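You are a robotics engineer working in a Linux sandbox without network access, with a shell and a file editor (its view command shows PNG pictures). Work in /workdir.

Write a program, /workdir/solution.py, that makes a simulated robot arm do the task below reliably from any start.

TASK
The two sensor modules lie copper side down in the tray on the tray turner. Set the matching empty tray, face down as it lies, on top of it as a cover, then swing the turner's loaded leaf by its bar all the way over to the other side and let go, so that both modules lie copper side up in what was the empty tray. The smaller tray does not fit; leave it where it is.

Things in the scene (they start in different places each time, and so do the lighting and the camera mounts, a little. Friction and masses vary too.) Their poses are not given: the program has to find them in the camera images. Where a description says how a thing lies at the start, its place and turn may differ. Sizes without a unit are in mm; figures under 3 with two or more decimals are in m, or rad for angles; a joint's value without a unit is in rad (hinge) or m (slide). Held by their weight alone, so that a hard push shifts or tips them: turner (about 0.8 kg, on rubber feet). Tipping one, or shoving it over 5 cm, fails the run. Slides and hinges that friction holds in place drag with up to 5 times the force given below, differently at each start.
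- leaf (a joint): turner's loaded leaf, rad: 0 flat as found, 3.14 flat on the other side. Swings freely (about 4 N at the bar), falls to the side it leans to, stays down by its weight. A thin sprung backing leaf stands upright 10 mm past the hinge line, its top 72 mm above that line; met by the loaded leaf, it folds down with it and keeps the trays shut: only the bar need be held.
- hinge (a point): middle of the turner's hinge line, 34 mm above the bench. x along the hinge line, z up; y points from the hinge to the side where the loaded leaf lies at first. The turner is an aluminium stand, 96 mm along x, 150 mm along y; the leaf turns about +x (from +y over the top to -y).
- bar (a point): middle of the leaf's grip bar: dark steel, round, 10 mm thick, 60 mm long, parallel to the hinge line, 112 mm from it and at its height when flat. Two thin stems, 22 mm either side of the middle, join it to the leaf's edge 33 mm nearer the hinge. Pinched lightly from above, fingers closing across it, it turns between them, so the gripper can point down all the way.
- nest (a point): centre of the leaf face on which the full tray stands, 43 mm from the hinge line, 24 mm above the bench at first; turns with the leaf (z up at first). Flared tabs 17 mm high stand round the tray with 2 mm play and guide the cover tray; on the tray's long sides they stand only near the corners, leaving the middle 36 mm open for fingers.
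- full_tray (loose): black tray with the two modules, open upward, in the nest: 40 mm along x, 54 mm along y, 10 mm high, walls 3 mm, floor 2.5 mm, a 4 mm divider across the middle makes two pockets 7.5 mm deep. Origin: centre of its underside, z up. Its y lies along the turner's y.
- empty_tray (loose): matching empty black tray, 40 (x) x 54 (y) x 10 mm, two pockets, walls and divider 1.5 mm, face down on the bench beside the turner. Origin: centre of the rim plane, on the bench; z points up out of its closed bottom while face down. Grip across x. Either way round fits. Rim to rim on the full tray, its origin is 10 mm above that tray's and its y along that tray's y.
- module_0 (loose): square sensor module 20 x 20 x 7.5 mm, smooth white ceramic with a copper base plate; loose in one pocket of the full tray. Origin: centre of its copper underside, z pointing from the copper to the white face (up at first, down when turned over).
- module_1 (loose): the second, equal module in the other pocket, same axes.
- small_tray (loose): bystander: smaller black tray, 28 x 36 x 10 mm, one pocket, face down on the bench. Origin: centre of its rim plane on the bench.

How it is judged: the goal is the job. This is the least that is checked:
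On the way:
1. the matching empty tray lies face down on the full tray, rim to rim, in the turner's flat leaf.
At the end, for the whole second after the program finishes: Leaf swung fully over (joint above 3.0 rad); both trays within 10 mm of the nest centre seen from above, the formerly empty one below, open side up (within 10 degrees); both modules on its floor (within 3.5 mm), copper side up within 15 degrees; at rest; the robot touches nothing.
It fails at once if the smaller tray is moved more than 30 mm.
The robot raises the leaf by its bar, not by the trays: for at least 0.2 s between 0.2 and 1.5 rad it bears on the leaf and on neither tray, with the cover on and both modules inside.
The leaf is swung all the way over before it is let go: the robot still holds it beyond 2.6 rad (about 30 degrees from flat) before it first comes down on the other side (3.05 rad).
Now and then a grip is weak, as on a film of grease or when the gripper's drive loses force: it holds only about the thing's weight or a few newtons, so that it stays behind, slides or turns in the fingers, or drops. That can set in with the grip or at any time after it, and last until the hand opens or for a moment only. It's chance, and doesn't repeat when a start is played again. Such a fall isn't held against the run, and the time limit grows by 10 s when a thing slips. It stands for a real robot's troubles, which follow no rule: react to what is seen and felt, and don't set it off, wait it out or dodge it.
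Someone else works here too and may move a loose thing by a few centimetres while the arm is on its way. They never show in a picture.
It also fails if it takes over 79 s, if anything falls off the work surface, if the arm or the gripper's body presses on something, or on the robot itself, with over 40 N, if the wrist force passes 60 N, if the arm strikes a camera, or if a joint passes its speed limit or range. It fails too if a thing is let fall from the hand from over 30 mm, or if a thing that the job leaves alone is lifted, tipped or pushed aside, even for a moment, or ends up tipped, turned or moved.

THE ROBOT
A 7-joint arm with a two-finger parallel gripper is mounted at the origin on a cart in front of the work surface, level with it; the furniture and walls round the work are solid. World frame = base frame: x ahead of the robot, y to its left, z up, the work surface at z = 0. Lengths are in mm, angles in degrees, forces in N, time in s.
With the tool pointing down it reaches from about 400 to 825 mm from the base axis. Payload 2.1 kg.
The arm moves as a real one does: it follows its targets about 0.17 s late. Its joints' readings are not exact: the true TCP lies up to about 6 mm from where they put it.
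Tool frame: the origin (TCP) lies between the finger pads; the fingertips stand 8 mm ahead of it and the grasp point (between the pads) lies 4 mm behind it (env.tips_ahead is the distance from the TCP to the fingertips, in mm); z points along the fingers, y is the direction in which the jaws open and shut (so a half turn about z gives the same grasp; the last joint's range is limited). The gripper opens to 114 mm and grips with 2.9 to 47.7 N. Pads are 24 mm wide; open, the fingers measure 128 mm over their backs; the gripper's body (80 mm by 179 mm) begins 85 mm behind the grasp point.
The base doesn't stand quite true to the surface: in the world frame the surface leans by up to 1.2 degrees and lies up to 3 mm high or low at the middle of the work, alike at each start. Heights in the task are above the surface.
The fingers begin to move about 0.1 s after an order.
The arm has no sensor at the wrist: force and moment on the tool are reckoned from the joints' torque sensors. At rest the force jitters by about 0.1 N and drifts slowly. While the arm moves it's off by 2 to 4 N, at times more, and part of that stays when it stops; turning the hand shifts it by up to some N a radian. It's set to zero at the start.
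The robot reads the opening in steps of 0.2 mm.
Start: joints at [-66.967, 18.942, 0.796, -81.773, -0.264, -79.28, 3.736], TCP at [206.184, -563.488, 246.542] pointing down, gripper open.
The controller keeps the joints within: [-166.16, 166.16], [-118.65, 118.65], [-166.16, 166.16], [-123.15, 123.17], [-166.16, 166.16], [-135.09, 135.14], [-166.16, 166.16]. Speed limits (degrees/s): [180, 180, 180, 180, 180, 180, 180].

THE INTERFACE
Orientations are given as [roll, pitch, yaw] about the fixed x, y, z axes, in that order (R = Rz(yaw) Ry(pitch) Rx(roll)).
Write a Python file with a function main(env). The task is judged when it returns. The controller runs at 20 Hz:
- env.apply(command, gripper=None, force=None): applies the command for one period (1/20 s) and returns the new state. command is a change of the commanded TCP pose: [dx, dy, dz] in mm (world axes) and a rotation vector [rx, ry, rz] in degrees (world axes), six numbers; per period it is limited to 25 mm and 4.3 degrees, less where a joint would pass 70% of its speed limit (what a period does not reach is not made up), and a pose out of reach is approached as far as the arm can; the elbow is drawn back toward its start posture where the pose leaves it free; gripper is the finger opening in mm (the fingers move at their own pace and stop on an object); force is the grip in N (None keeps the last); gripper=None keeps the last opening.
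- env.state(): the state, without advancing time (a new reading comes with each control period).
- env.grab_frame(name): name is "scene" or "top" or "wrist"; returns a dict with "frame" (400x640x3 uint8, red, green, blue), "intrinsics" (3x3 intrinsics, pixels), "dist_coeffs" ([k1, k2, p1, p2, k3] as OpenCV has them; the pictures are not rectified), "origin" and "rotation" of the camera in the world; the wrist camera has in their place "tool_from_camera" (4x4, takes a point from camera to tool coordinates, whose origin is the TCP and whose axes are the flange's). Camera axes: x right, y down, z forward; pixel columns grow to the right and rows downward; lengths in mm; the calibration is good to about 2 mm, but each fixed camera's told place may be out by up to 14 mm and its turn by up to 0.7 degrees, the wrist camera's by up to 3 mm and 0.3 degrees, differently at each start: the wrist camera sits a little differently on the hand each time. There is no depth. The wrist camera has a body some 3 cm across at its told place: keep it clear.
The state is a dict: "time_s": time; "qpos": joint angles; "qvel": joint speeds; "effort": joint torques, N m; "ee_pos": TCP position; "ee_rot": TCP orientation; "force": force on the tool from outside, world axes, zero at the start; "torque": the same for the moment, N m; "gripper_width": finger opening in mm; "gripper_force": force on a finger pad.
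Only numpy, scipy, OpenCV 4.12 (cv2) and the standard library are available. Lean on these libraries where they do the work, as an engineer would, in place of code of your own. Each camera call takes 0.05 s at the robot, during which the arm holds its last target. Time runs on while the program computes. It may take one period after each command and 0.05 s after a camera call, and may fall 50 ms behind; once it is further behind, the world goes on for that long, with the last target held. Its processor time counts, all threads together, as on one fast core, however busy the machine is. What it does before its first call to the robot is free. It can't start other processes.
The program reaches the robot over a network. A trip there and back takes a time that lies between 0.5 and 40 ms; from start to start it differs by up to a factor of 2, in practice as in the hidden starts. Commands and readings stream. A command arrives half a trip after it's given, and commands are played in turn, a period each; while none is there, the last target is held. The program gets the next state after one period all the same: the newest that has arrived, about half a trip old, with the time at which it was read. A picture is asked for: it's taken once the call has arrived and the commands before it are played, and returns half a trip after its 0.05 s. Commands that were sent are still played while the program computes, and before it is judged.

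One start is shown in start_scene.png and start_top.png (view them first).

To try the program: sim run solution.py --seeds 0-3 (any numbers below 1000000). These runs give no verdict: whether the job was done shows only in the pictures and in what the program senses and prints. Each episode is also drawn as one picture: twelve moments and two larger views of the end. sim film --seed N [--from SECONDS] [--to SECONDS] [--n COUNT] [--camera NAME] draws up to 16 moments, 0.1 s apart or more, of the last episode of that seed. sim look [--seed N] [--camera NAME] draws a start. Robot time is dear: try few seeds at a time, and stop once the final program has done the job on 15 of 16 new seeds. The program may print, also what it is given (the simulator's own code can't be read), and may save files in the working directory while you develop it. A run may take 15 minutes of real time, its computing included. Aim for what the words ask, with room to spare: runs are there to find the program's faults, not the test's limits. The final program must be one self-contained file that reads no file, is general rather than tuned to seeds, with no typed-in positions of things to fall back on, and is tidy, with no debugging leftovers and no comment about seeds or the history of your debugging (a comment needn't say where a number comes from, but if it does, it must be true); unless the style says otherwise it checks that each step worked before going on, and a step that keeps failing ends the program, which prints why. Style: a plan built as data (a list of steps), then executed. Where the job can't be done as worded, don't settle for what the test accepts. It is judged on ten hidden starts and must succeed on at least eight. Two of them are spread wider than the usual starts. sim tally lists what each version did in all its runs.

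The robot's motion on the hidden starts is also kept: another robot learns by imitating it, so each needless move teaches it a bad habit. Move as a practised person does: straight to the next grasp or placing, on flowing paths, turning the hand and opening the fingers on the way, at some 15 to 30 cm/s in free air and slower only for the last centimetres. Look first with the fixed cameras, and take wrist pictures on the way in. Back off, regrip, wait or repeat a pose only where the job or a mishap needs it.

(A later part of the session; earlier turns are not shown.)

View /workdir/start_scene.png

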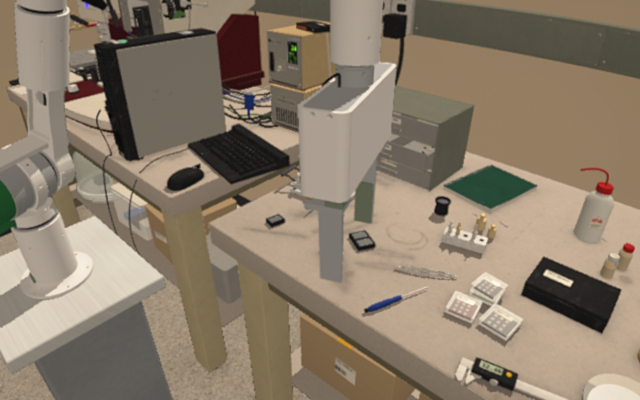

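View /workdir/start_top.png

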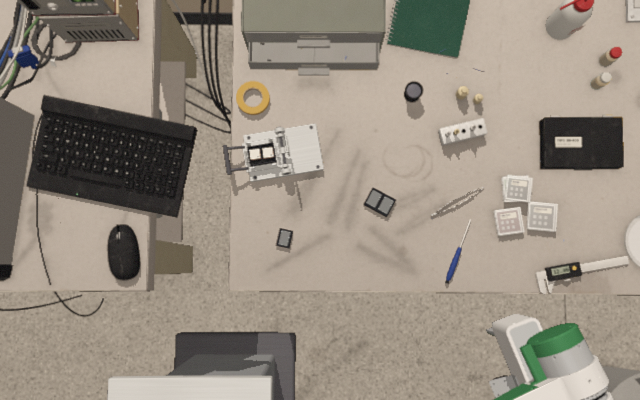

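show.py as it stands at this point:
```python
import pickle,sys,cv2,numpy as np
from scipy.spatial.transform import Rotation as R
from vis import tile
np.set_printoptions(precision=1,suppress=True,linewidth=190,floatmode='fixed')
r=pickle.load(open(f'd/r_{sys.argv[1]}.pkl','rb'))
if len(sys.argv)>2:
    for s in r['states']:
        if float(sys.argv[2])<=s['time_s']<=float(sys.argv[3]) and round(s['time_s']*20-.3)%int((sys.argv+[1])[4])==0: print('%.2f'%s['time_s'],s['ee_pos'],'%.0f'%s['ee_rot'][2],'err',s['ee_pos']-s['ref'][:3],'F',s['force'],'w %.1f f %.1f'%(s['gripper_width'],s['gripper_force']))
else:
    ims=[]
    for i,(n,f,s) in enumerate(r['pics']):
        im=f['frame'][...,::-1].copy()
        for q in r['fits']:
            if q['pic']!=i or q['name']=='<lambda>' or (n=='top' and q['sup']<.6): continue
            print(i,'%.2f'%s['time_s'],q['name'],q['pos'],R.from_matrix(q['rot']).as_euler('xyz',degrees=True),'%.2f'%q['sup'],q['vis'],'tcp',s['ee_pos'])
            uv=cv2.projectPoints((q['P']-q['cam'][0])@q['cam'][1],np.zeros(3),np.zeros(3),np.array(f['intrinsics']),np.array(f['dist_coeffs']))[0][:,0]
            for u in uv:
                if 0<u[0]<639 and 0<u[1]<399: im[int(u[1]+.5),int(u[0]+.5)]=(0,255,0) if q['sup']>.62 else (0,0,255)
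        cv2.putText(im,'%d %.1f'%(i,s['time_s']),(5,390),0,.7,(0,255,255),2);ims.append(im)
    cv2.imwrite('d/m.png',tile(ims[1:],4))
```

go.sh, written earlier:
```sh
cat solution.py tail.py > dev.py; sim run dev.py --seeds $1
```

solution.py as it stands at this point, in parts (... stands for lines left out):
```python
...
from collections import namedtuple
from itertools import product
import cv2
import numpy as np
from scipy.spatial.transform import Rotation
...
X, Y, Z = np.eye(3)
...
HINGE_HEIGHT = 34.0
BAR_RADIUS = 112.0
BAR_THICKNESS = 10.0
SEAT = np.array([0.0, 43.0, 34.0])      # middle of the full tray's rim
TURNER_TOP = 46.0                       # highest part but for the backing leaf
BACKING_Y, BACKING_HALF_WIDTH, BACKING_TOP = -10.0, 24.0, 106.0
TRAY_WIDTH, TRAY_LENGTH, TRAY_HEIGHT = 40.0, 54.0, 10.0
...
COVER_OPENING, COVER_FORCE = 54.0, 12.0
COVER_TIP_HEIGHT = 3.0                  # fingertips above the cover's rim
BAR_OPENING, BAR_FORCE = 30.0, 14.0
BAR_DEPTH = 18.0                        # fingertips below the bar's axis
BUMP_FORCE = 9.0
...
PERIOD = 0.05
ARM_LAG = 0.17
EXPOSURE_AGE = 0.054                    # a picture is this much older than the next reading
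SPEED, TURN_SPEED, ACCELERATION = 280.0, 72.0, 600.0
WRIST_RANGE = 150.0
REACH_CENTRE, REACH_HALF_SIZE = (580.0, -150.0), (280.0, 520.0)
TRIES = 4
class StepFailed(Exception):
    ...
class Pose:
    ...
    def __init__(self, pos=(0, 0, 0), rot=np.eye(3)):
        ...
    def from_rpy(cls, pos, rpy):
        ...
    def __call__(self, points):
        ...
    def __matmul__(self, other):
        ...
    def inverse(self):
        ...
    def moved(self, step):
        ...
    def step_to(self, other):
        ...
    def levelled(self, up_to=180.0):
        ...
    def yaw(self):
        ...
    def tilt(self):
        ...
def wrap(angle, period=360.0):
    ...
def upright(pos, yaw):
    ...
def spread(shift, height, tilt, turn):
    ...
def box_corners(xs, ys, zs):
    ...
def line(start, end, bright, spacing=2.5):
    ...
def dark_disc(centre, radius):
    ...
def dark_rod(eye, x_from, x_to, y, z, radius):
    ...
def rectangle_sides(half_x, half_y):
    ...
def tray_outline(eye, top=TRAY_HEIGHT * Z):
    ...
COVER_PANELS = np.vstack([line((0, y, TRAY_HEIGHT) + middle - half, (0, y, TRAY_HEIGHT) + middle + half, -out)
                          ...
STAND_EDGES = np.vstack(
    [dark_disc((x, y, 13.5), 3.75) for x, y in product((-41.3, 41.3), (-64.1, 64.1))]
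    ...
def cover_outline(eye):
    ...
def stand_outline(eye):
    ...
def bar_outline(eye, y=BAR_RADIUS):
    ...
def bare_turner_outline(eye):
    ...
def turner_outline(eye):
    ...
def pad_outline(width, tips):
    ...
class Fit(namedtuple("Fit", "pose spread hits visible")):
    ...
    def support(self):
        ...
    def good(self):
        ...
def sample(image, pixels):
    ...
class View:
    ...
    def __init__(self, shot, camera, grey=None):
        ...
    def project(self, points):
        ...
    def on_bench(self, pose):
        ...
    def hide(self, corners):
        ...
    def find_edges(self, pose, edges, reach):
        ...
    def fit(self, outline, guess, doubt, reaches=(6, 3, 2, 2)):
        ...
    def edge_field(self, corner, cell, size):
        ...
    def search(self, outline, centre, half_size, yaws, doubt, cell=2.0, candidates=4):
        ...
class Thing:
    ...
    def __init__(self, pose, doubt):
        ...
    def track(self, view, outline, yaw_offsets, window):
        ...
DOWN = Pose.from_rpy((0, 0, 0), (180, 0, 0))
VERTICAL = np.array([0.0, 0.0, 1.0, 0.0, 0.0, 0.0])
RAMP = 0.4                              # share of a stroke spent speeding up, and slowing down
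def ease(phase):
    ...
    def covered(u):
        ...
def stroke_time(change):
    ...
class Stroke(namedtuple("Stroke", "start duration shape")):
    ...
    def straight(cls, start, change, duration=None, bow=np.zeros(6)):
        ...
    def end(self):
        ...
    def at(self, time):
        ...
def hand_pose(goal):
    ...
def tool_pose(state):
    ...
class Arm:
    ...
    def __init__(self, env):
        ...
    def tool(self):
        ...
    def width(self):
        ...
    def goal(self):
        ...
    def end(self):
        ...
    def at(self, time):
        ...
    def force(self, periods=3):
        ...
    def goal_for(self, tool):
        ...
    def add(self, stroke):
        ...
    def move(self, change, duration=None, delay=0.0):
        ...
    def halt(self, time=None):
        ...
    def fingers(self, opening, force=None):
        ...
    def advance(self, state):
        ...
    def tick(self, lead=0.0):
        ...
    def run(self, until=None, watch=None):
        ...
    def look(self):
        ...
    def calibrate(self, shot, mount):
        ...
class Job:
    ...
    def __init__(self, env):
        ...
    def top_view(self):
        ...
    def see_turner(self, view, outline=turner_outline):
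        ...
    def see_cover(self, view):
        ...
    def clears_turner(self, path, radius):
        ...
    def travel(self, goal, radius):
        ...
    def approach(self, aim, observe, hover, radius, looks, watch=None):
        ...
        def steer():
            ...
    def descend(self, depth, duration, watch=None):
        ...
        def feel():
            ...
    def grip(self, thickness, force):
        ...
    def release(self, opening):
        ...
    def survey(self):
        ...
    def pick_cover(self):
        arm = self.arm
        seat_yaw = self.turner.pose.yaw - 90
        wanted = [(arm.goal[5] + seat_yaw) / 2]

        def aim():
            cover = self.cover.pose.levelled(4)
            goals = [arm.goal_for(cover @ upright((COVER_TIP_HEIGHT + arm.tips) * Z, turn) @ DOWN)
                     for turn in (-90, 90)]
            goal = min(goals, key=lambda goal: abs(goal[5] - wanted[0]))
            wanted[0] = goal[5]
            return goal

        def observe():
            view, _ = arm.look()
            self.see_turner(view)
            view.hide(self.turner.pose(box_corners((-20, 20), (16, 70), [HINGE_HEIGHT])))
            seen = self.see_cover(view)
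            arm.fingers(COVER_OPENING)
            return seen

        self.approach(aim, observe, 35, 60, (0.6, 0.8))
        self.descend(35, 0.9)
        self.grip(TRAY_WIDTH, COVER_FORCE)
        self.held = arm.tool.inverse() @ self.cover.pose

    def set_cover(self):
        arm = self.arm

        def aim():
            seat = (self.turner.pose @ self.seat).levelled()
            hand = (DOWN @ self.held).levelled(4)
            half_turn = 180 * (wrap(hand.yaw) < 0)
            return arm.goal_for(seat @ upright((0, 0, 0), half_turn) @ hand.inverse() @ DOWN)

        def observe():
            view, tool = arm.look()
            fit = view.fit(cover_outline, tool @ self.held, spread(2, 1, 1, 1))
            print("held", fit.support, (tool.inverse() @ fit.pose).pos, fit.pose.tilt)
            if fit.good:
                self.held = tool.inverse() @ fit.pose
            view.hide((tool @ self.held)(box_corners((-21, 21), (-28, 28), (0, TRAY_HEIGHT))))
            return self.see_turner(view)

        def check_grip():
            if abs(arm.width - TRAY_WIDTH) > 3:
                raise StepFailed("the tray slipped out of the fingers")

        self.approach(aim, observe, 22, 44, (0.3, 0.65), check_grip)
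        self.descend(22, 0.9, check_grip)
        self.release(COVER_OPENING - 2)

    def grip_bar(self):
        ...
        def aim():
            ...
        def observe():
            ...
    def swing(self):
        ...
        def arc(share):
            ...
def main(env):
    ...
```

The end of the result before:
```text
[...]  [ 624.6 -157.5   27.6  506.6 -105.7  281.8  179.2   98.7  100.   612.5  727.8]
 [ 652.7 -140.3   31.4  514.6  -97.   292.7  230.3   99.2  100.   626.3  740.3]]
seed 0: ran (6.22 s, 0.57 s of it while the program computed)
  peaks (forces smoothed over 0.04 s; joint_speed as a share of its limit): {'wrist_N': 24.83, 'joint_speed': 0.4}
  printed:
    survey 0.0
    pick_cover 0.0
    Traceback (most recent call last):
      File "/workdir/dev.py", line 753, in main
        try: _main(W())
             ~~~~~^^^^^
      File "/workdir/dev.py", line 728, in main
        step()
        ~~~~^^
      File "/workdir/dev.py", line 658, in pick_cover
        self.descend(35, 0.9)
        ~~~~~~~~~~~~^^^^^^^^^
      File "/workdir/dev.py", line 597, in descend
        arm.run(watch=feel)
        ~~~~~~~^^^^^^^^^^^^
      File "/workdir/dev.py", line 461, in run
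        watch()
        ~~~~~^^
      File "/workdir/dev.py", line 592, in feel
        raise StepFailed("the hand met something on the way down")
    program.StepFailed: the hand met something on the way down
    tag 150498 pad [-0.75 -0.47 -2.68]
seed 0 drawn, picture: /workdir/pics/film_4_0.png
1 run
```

```bash
cd /workdir; python3 show.py 150498; python3 show.py 150498 0 7 2
```

View /workdir/d/m.png

```text
0 0.07 turner_outline [ 550.0 -339.4   -9.0] [ 0.0  0.0 -9.8] 0.91 253 tcp [ 208.0 -561.2  244.5]
0 0.07 cover_outline [ 484.3 -125.7   -0.7] [ -0.0   0.0 -19.1] 1.00 142 tcp [ 208.0 -561.2  244.5]
1 2.52 turner_outline [ 549.6 -341.6   -5.1] [-0.1  0.0 -9.7] 0.35 228 tcp [ 385.1 -281.5  210.9]
1 2.52 turner_outline [ 541.1 -340.1   -5.4] [  0.4   0.2 -10.3] 0.78 222 tcp [ 385.1 -281.5  210.9]
1 2.52 turner_outline [ 535.5 -367.2   -4.1] [  0.1   0.3 -10.4] 0.26 249 tcp [ 385.1 -281.5  210.9]
1 2.52 cover_outline [ 478.0 -125.6   -5.3] [  0.1  -0.1 -19.5] 1.00 142 tcp [ 385.1 -281.5  210.9]
2 3.11 turner_outline [ 539.1 -341.5   -5.6] [  0.4   0.2 -10.2] 0.69 197 tcp [ 459.0 -163.6  129.2]
2 3.11 turner_outline [ 539.1 -341.7   -5.6] [  0.0  -0.0 -10.3] 0.70 197 tcp [ 459.0 -163.6  129.2]
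2 3.11 turner_outline [ 526.1 -339.1   -5.9] [ -0.0  -0.1 -10.7] 0.39 195 tcp [ 459.0 -163.6  129.2]
2 3.11 cover_outline [ 475.9 -126.9   -6.3] [  0.1  -0.0 -19.5] 0.99 142 tcp [ 459.0 -163.6  129.2]
3 3.94 turner_outline [ 539.6 -342.8   -4.6] [ -0.1  -0.1 -10.0] 0.63 113 tcp [ 474.4 -127.8   41.7]
3 3.94 turner_outline [ 539.7 -342.8   -4.6] [-0.1 -0.1 -9.9] 0.63 113 tcp [ 474.4 -127.8   41.7]
3 3.94 turner_outline [ 525.7 -340.4   -5.2] [-0.0  0.0 -9.9] 0.37 110 tcp [ 474.4 -127.8   41.7]
3 3.94 cover_outline [ 475.3 -127.9   -5.1] [  0.1  -0.1 -19.5] 0.95 142 tcp [ 474.4 -127.8   41.7]
0.69 [ 208.1 -561.1  244.5] -70 err [ 0.1  0.1 -0.0] F [-0.5 -0.8 -0.1] w 113.6 f 0.0
0.79 [ 208.0 -561.2  245.0] -70 err [ 0.1 -0.1  0.5] F [-0.3  0.0 -0.4] w 113.6 f 0.0
0.89 [ 208.0 -561.6  246.2] -70 err [-0.4 -1.2  1.7] F [ 0.1 -0.3 -0.2] w 113.6 f 0.0
0.99 [ 208.2 -560.2  246.4] -70 err [-1.4 -1.7  1.9] F [ 0.9 -0.1 -0.6] w 113.6 f 0.0
1.09 [ 208.7 -556.9  246.3] -71 err [-3.5 -2.4  1.7] F [-0.7 -1.1 -0.4] w 113.6 f 0.0
1.19 [ 213.3 -550.3  246.1] -71 err [-3.0 -2.3  1.6] F [-0.4 -0.0 -0.5] w 113.6 f 0.0
1.29 [ 219.9 -541.0  246.0] -72 err [-2.3 -2.4  1.5] F [-1.4 -1.4  0.3] w 113.6 f 0.0
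1.39 [ 228.0 -529.0  246.0] -73 err [-2.0 -2.6  1.4] F [-0.3  0.3 -2.0] w 113.6 f 0.0
1.49 [ 237.4 -514.2  246.0] -74 err [-2.3 -3.2  1.5] F [ 0.2 -0.8 -0.9] w 113.6 f 0.0
1.59 [ 248.0 -497.0  246.1] -76 err [-3.2 -3.9  1.6] F [ 0.0  0.0 -0.4] w 113.6 f 0.0
1.69 [ 260.8 -477.1  246.2] -78 err [-3.3 -4.4  1.7] F [-0.5 -1.2 -0.9] w 113.6 f 0.0
1.79 [ 274.8 -455.5  246.3] -80 err [-3.3 -4.9  1.7] F [ 0.7 -0.5 -0.9] w 113.6 f 0.0
1.89 [ 289.5 -432.6  246.2] -82 err [-3.3 -5.3  1.7] F [ 1.7 -0.4 -0.5] w 113.6 f 0.0
1.99 [ 304.7 -408.6  245.5] -84 err [-3.2 -4.9  1.6] F [ 1.5 -1.0 -1.1] w 113.6 f 0.0
2.09 [ 320.1 -383.7  243.5] -86 err [-2.7 -3.6  1.5] F [ 1.6 -0.4 -1.2] w 113.6 f 0.0
2.19 [ 334.7 -360.3  239.8] -88 err [-3.2 -3.8  1.6] F [ 2.0 -1.8  0.3] w 113.6 f 0.0
2.29 [ 349.6 -336.7  233.9] -90 err [-3.2 -3.9  1.8] F [ 1.8 -0.8 -0.2] w 113.6 f 0.0
2.39 [ 364.6 -313.2  225.6] -93 err [-3.2 -4.0  2.1] F [ 2.1 -1.6 -0.6] w 113.6 f 0.0
2.62 [ 398.2 -260.5  201.8] -97 err [-4.7 -6.5  6.4] F [ 3.0 -2.2 -0.3] w 113.6 f 0.0
2.73 [ 408.2 -244.8  189.1] -100 err [ -9.2 -13.7   7.8] F [ 2.6 -4.2 -0.9] w 108.1 f 0.0
2.83 [ 425.3 -217.9  173.3] -102 err [-5.8 -8.7  6.5] F [ 3.8 -2.4  0.6] w 95.7 f 0.0
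2.92 [ 441.6 -194.5  158.1] -103 err [-1.7 -5.1  6.0] F [ 4.7 -2.2 -0.7] w 82.2 f 0.0
3.02 [ 452.0 -177.0  142.9] -105 err [-1.5 -5.0  5.9] F [ 4.8 -3.1 -0.4] w 68.7 f 0.0
3.21 [ 465.9 -151.5  115.3] -107 err [-1.3 -4.0  6.2] F [ 4.3 -3.2  0.3] w 54.5 f 0.0
3.31 [ 470.8 -141.9  100.7] -108 err [-1.1 -3.6  6.7] F [ 4.5 -3.6 -0.9] w 54.1 f 0.0
3.41 [ 474.5 -133.9   86.0] -109 err [-0.2 -1.7  6.4] F [ 3.6 -2.5 -0.2] w 54.1 f 0.0
3.51 [ 475.9 -129.7   72.9] -109 err [ 0.1 -1.0  6.0] F [ 4.8 -1.8 -0.1] w 54.1 f 0.0
3.61 [ 475.9 -128.1   61.4] -109 err [-0.1 -0.8  4.9] F [ 4.6 -3.3 -1.5] w 54.1 f 0.0
3.71 [ 475.4 -127.7   52.6] -110 err [-0.5 -0.8  3.7] F [ 5.0 -2.8 -0.2] w 54.1 f 0.0
3.81 [ 474.7 -127.9   46.5] -110 err [-1.1 -0.9  2.5] F [ 4.9 -3.5 -0.3] w 54.1 f 0.0
3.99 [ 474.5 -127.7   40.7] -110 err [-1.4 -0.8  0.7] F [ 4.1 -2.2  0.6] w 54.1 f 0.0
4.09 [ 474.8 -127.6   39.6] -110 err [-1.1 -0.7 -0.1] F [ 4.3 -1.6  0.3] w 54.1 f 0.0
4.19 [ 474.8 -127.6   38.6] -110 err [-1.0 -0.6 -1.0] F [ 4.4 -1.9  0.3] w 54.1 f 0.0
4.29 [ 475.1 -127.8   36.8] -110 err [-0.5 -0.3 -1.4] F [ 5.0 -2.3  0.0] w 54.1 f 0.0
4.39 [ 475.9 -128.1   33.3] -110 err [ 0.6 -0.3 -0.8] F [ 4.2 -2.8 -0.6] w 54.1 f 0.0
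4.49 [ 475.8 -128.1   27.9] -110 err [ 0.6 -0.2 -0.1] F [ 5.2 -2.9  0.8] w 54.1 f 0.0
4.59 [ 475.6 -128.0   21.7] -110 err [ 0.4 -0.1  0.2] F [ 4.7 -2.9  0.3] w 54.1 f 0.0
4.69 [ 475.4 -128.0   15.5] -110 err [ 0.2 -0.0  0.5] F [ 4.6 -2.5  0.4] w 54.1 f 0.0
4.79 [ 475.3 -127.9   10.4] -110 err [0.0 0.0 0.8] F [ 4.2 -2.8 -0.4] w 54.1 f 0.0
4.89 [ 475.3 -127.9    9.3] -110 err [-0.0  0.0  2.7] F [ 3.3 -1.4 18.9] w 54.1 f 9.6
```

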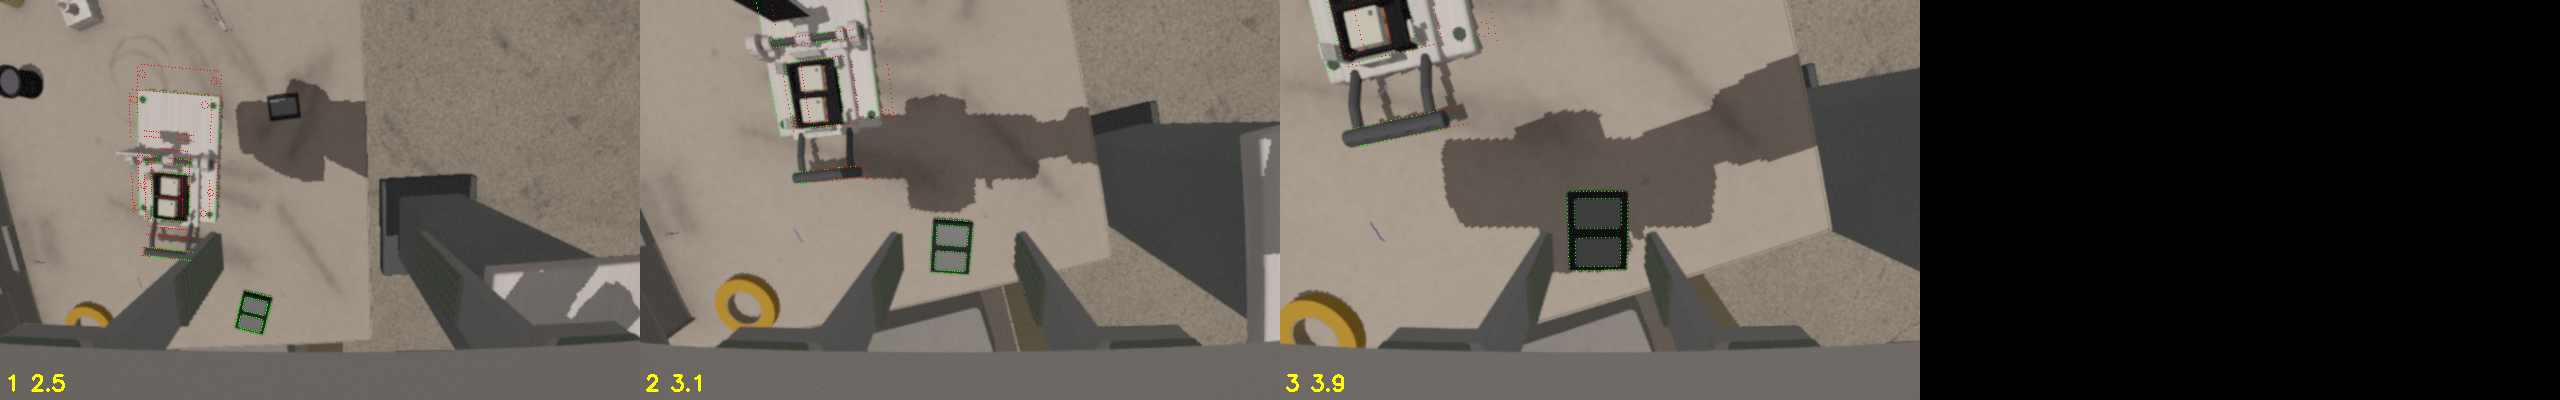

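```bash
cd /workdir; sim film --seed 0 --from 3.9 --to 5.4 --n 6 --camera wrist; python3 show.py 150498 4.7 7
```

View /workdir/pics/film_4_0.png

```text
picture: /workdir/pics/part_0_0.png
4.74 [ 475.4 -127.9   12.7] -110 err [ 0.1 -0.0  0.7] F [ 4.7 -2.9 -0.0] w 54.1 f 0.0
4.79 [ 475.3 -127.9   10.4] -110 err [0.0 0.0 0.8] F [ 4.2 -2.8 -0.4] w 54.1 f 0.0
4.84 [ 475.2 -127.9    9.4] -110 err [-0.0  0.0  1.7] F [ 4.2 -1.8 13.9] w 54.1 f 7.0
4.89 [ 475.3 -127.9    9.3] -110 err [-0.0  0.0  2.7] F [ 3.3 -1.4 18.9] w 54.1 f 9.6
```

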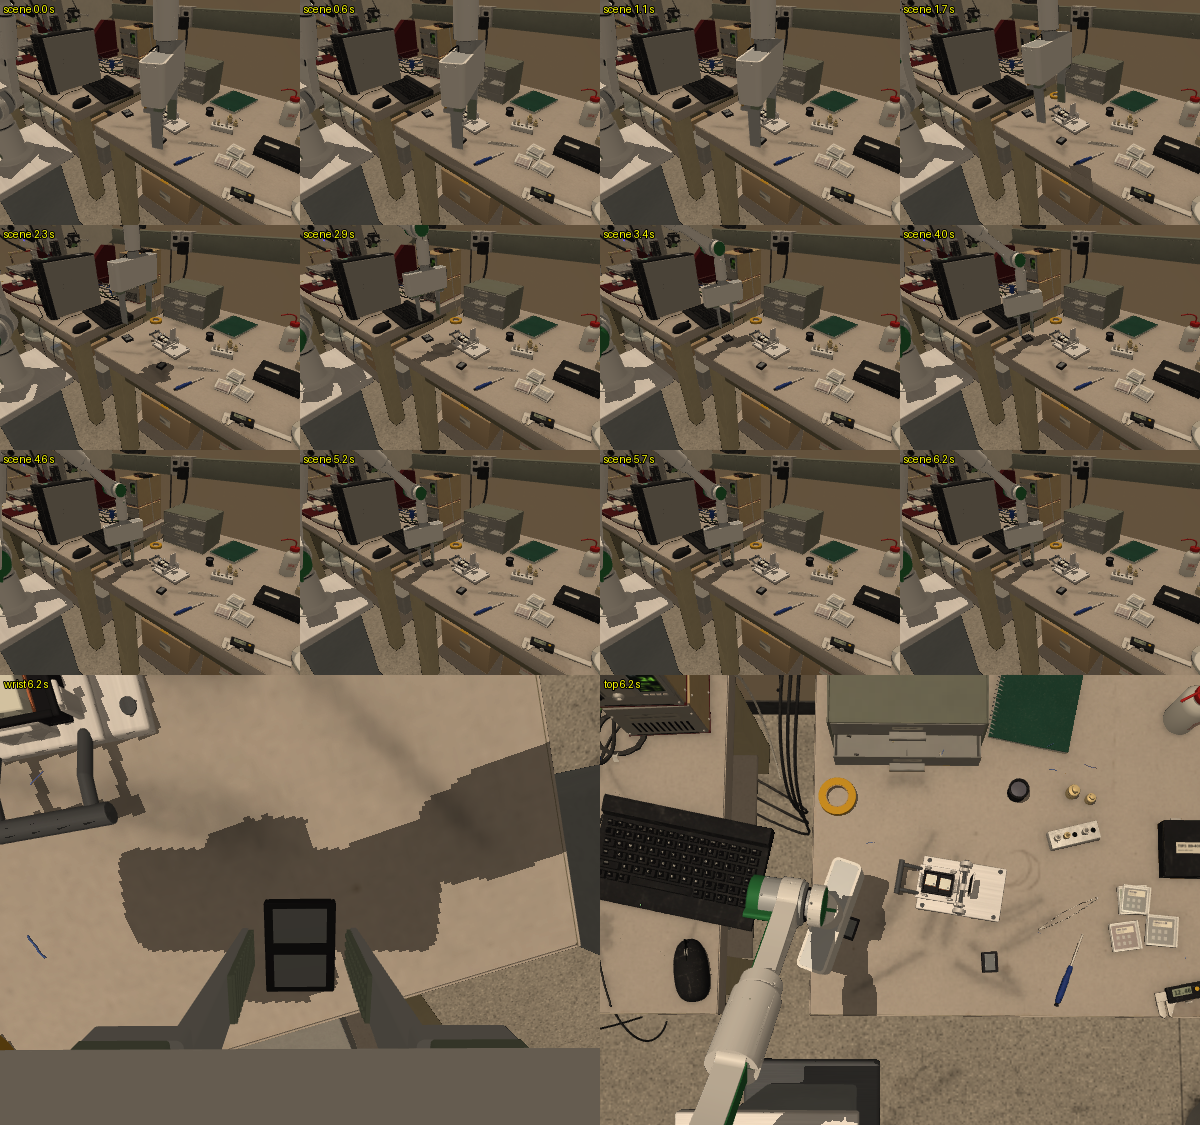

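```bash
cd /workdir; cp solution.py keep.py; python3 - <<'E'
s=open('solution.py').read()
s=s.replace("""        self.descend(35, 0.9)
""","""        self.descend(27, 0.9)
        arm.trimming=False; f0=arm.force(4)[2]
        while arm.force(1)[2]-f0<2.5:
            arm.move(-0.15*VERTICAL,0.05); arm.tick()
        print('touch',arm.tool.pos, arm.tool.rot[:,2])
        arm.move(0.7*VERTICAL,0.05); arm.run(arm.time+.4)
        view,tool=arm.look(); f=view.fit(cover_outline,self.cover.pose,spread(5,10,1,3)); print('at touch',tool.pos,f.pose.pos,f.support,arm.force()[2]-f0)
        arm.move(3*VERTICAL); arm.run()
        self.cover.pose=f.pose
""").replace("self.descend(22, 0.9, check_grip)","self.descend(22, 1.5, check_grip)")
open('solution.py','w').write(s)
E
bash go.sh 0; cp keep.py solution.py;  python3 show.py 150498
```

View /workdir/d/m.png

```text
seed 0: ran (21.25 s, 0.54 s of it while the program computed)
  peaks (forces smoothed over 0.04 s; joint_speed as a share of its limit): {'wrist_N': 11.52, 'joint_speed': 0.4}
  printed:
    survey 0.0
    pick_cover 0.0
    touch [ 475.32 -127.95    9.63] [-0. -0. -1.]
    at touch [ 475.32 -127.94    9.59] [ 475.28 -128.     -4.01] 0.9929577464788732 3.9880546903462797
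    set_cover 7.8833
    held 0.990990990990991 [-0.09 -0.31 15.67] 0.14977410062437904
    held 1.0 [-0.03 -0.35 15.73] 0.30612169320655064
    held 0.9464285714285714 [-0.12 -0.3  15.73] 0.22551028065122122
    grip_bar 11.0333
    seated 0.8778625954198473 [ 0.87 41.47 32.53] 0.6677347674856358
    seated 0.7372262773722628 [ 0.91 41.37 32.78] 1.9343291615421414
    swing 14.8417
    tag 150498 pad [-0.66 -0.45 -2.73]
seed 0 drawn, picture: /workdir/pics/film_5_0.png
1 run
0 0.07 turner_outline [ 550.0 -339.4   -9.0] [ 0.0  0.0 -9.8] 0.91 253 tcp [ 208.0 -561.2  244.5]
0 0.07 cover_outline [ 484.3 -125.7   -0.7] [ -0.0   0.0 -19.1] 1.00 142 tcp [ 208.0 -561.2  244.5]
1 2.49 turner_outline [ 549.6 -341.6   -5.0] [-0.1 -0.0 -9.5] 0.36 227 tcp [ 385.0 -281.5  210.9]
1 2.49 turner_outline [ 541.0 -340.1   -5.3] [  0.3   0.2 -10.3] 0.78 223 tcp [ 385.0 -281.5  210.9]
1 2.49 turner_outline [ 536.3 -366.4   -5.7] [ -0.1  -0.0 -10.6] 0.28 249 tcp [ 385.0 -281.5  210.9]
1 2.49 cover_outline [ 477.9 -125.7   -5.1] [  0.1  -0.1 -19.7] 1.00 142 tcp [ 385.0 -281.5  210.9]
2 3.08 turner_outline [ 539.1 -341.5   -5.6] [  0.4   0.2 -10.2] 0.71 197 tcp [ 459.0 -163.6  129.2]
2 3.08 turner_outline [ 539.1 -341.7   -5.6] [  0.0   0.0 -10.3] 0.71 197 tcp [ 459.0 -163.6  129.2]
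2 3.08 turner_outline [ 505.3 -335.3   -5.1] [  0.0   0.0 -11.0] 0.31 194 tcp [ 459.0 -163.6  129.2]
2 3.08 cover_outline [ 475.8 -127.2   -5.9] [  0.1  -0.0 -19.6] 1.00 142 tcp [ 459.0 -163.6  129.2]
3 3.91 turner_outline [ 539.8 -342.9   -4.6] [-0.1 -0.1 -9.8] 0.60 115 tcp [ 474.3 -128.1   42.1]
3 3.91 turner_outline [ 539.9 -342.9   -4.7] [-0.1 -0.1 -9.7] 0.59 115 tcp [ 474.3 -128.1   42.1]
3 3.91 turner_outline [ 526.0 -340.4   -5.0] [  0.0   0.0 -10.0] 0.36 110 tcp [ 474.3 -128.1   42.1]
3 3.91 cover_outline [ 475.3 -127.9   -5.0] [  0.1  -0.1 -19.4] 0.96 142 tcp [ 474.3 -128.1   42.1]
4 7.03 cover_outline [ 475.3 -128.0   -4.0] [  0.2   0.0 -19.5] 0.99 142 tcp [ 475.3 -127.9    9.6]
5 8.52 cover_outline [ 482.5 -139.2   36.2] [  0.0  -0.1 -18.4] 0.99 111 tcp [ 486.1 -146.6   58.3]
5 8.52 turner_outline [ 541.2 -344.0   -4.9] [ 0.0 -0.2 -9.7] 0.74 122 tcp [ 486.1 -146.6   58.3]
5 8.52 turner_outline [ 541.4 -344.0   -5.1] [-0.0 -0.2 -9.6] 0.73 122 tcp [ 486.1 -146.6   58.3]
5 8.52 turner_outline [ 562.8 -347.7   -5.9] [  0.0  -0.0 -10.0] 0.38 128 tcp [ 486.1 -146.6   58.3]
6 8.95 cover_outline [ 521.7 -233.5   53.5] [  0.1  -0.3 -13.8] 1.00 112 tcp [ 527.6 -247.8   69.4]
6 8.95 turner_outline [ 540.5 -342.6   -4.5] [ 0.3 -0.2 -9.8] 0.89 169 tcp [ 527.6 -247.8   69.4]
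7 9.18 cover_outline [ 540.2 -284.7   53.9] [  0.1  -0.2 -11.2] 0.95 112 tcp [ 544.6 -292.5   69.6]
7 9.18 turner_outline [ 539.8 -341.4   -4.3] [  0.9  -0.1 -10.0] 0.87 200 tcp [ 544.6 -292.5   69.6]
8 12.41 bare_turner_outline [ 537.3 -340.7   -3.9] [  0.8   0.0 -10.4] 0.91 153 tcp [ 554.3 -263.4   63.1]
8 12.41 cover_outline [ 545.5 -300.6   29.2] [  0.7  -0.1 -10.5] 0.88 131 tcp [ 554.3 -263.4   63.1]
9 13.49 bare_turner_outline [ 536.3 -341.6   -3.9] [  0.6  -0.0 -10.1] 0.85 166 tcp [ 557.3 -229.2   61.0]
9 13.49 cover_outline [ 544.4 -301.4   29.4] [  1.8  -0.7 -10.0] 0.74 137 tcp [ 557.3 -229.2   61.0]
```

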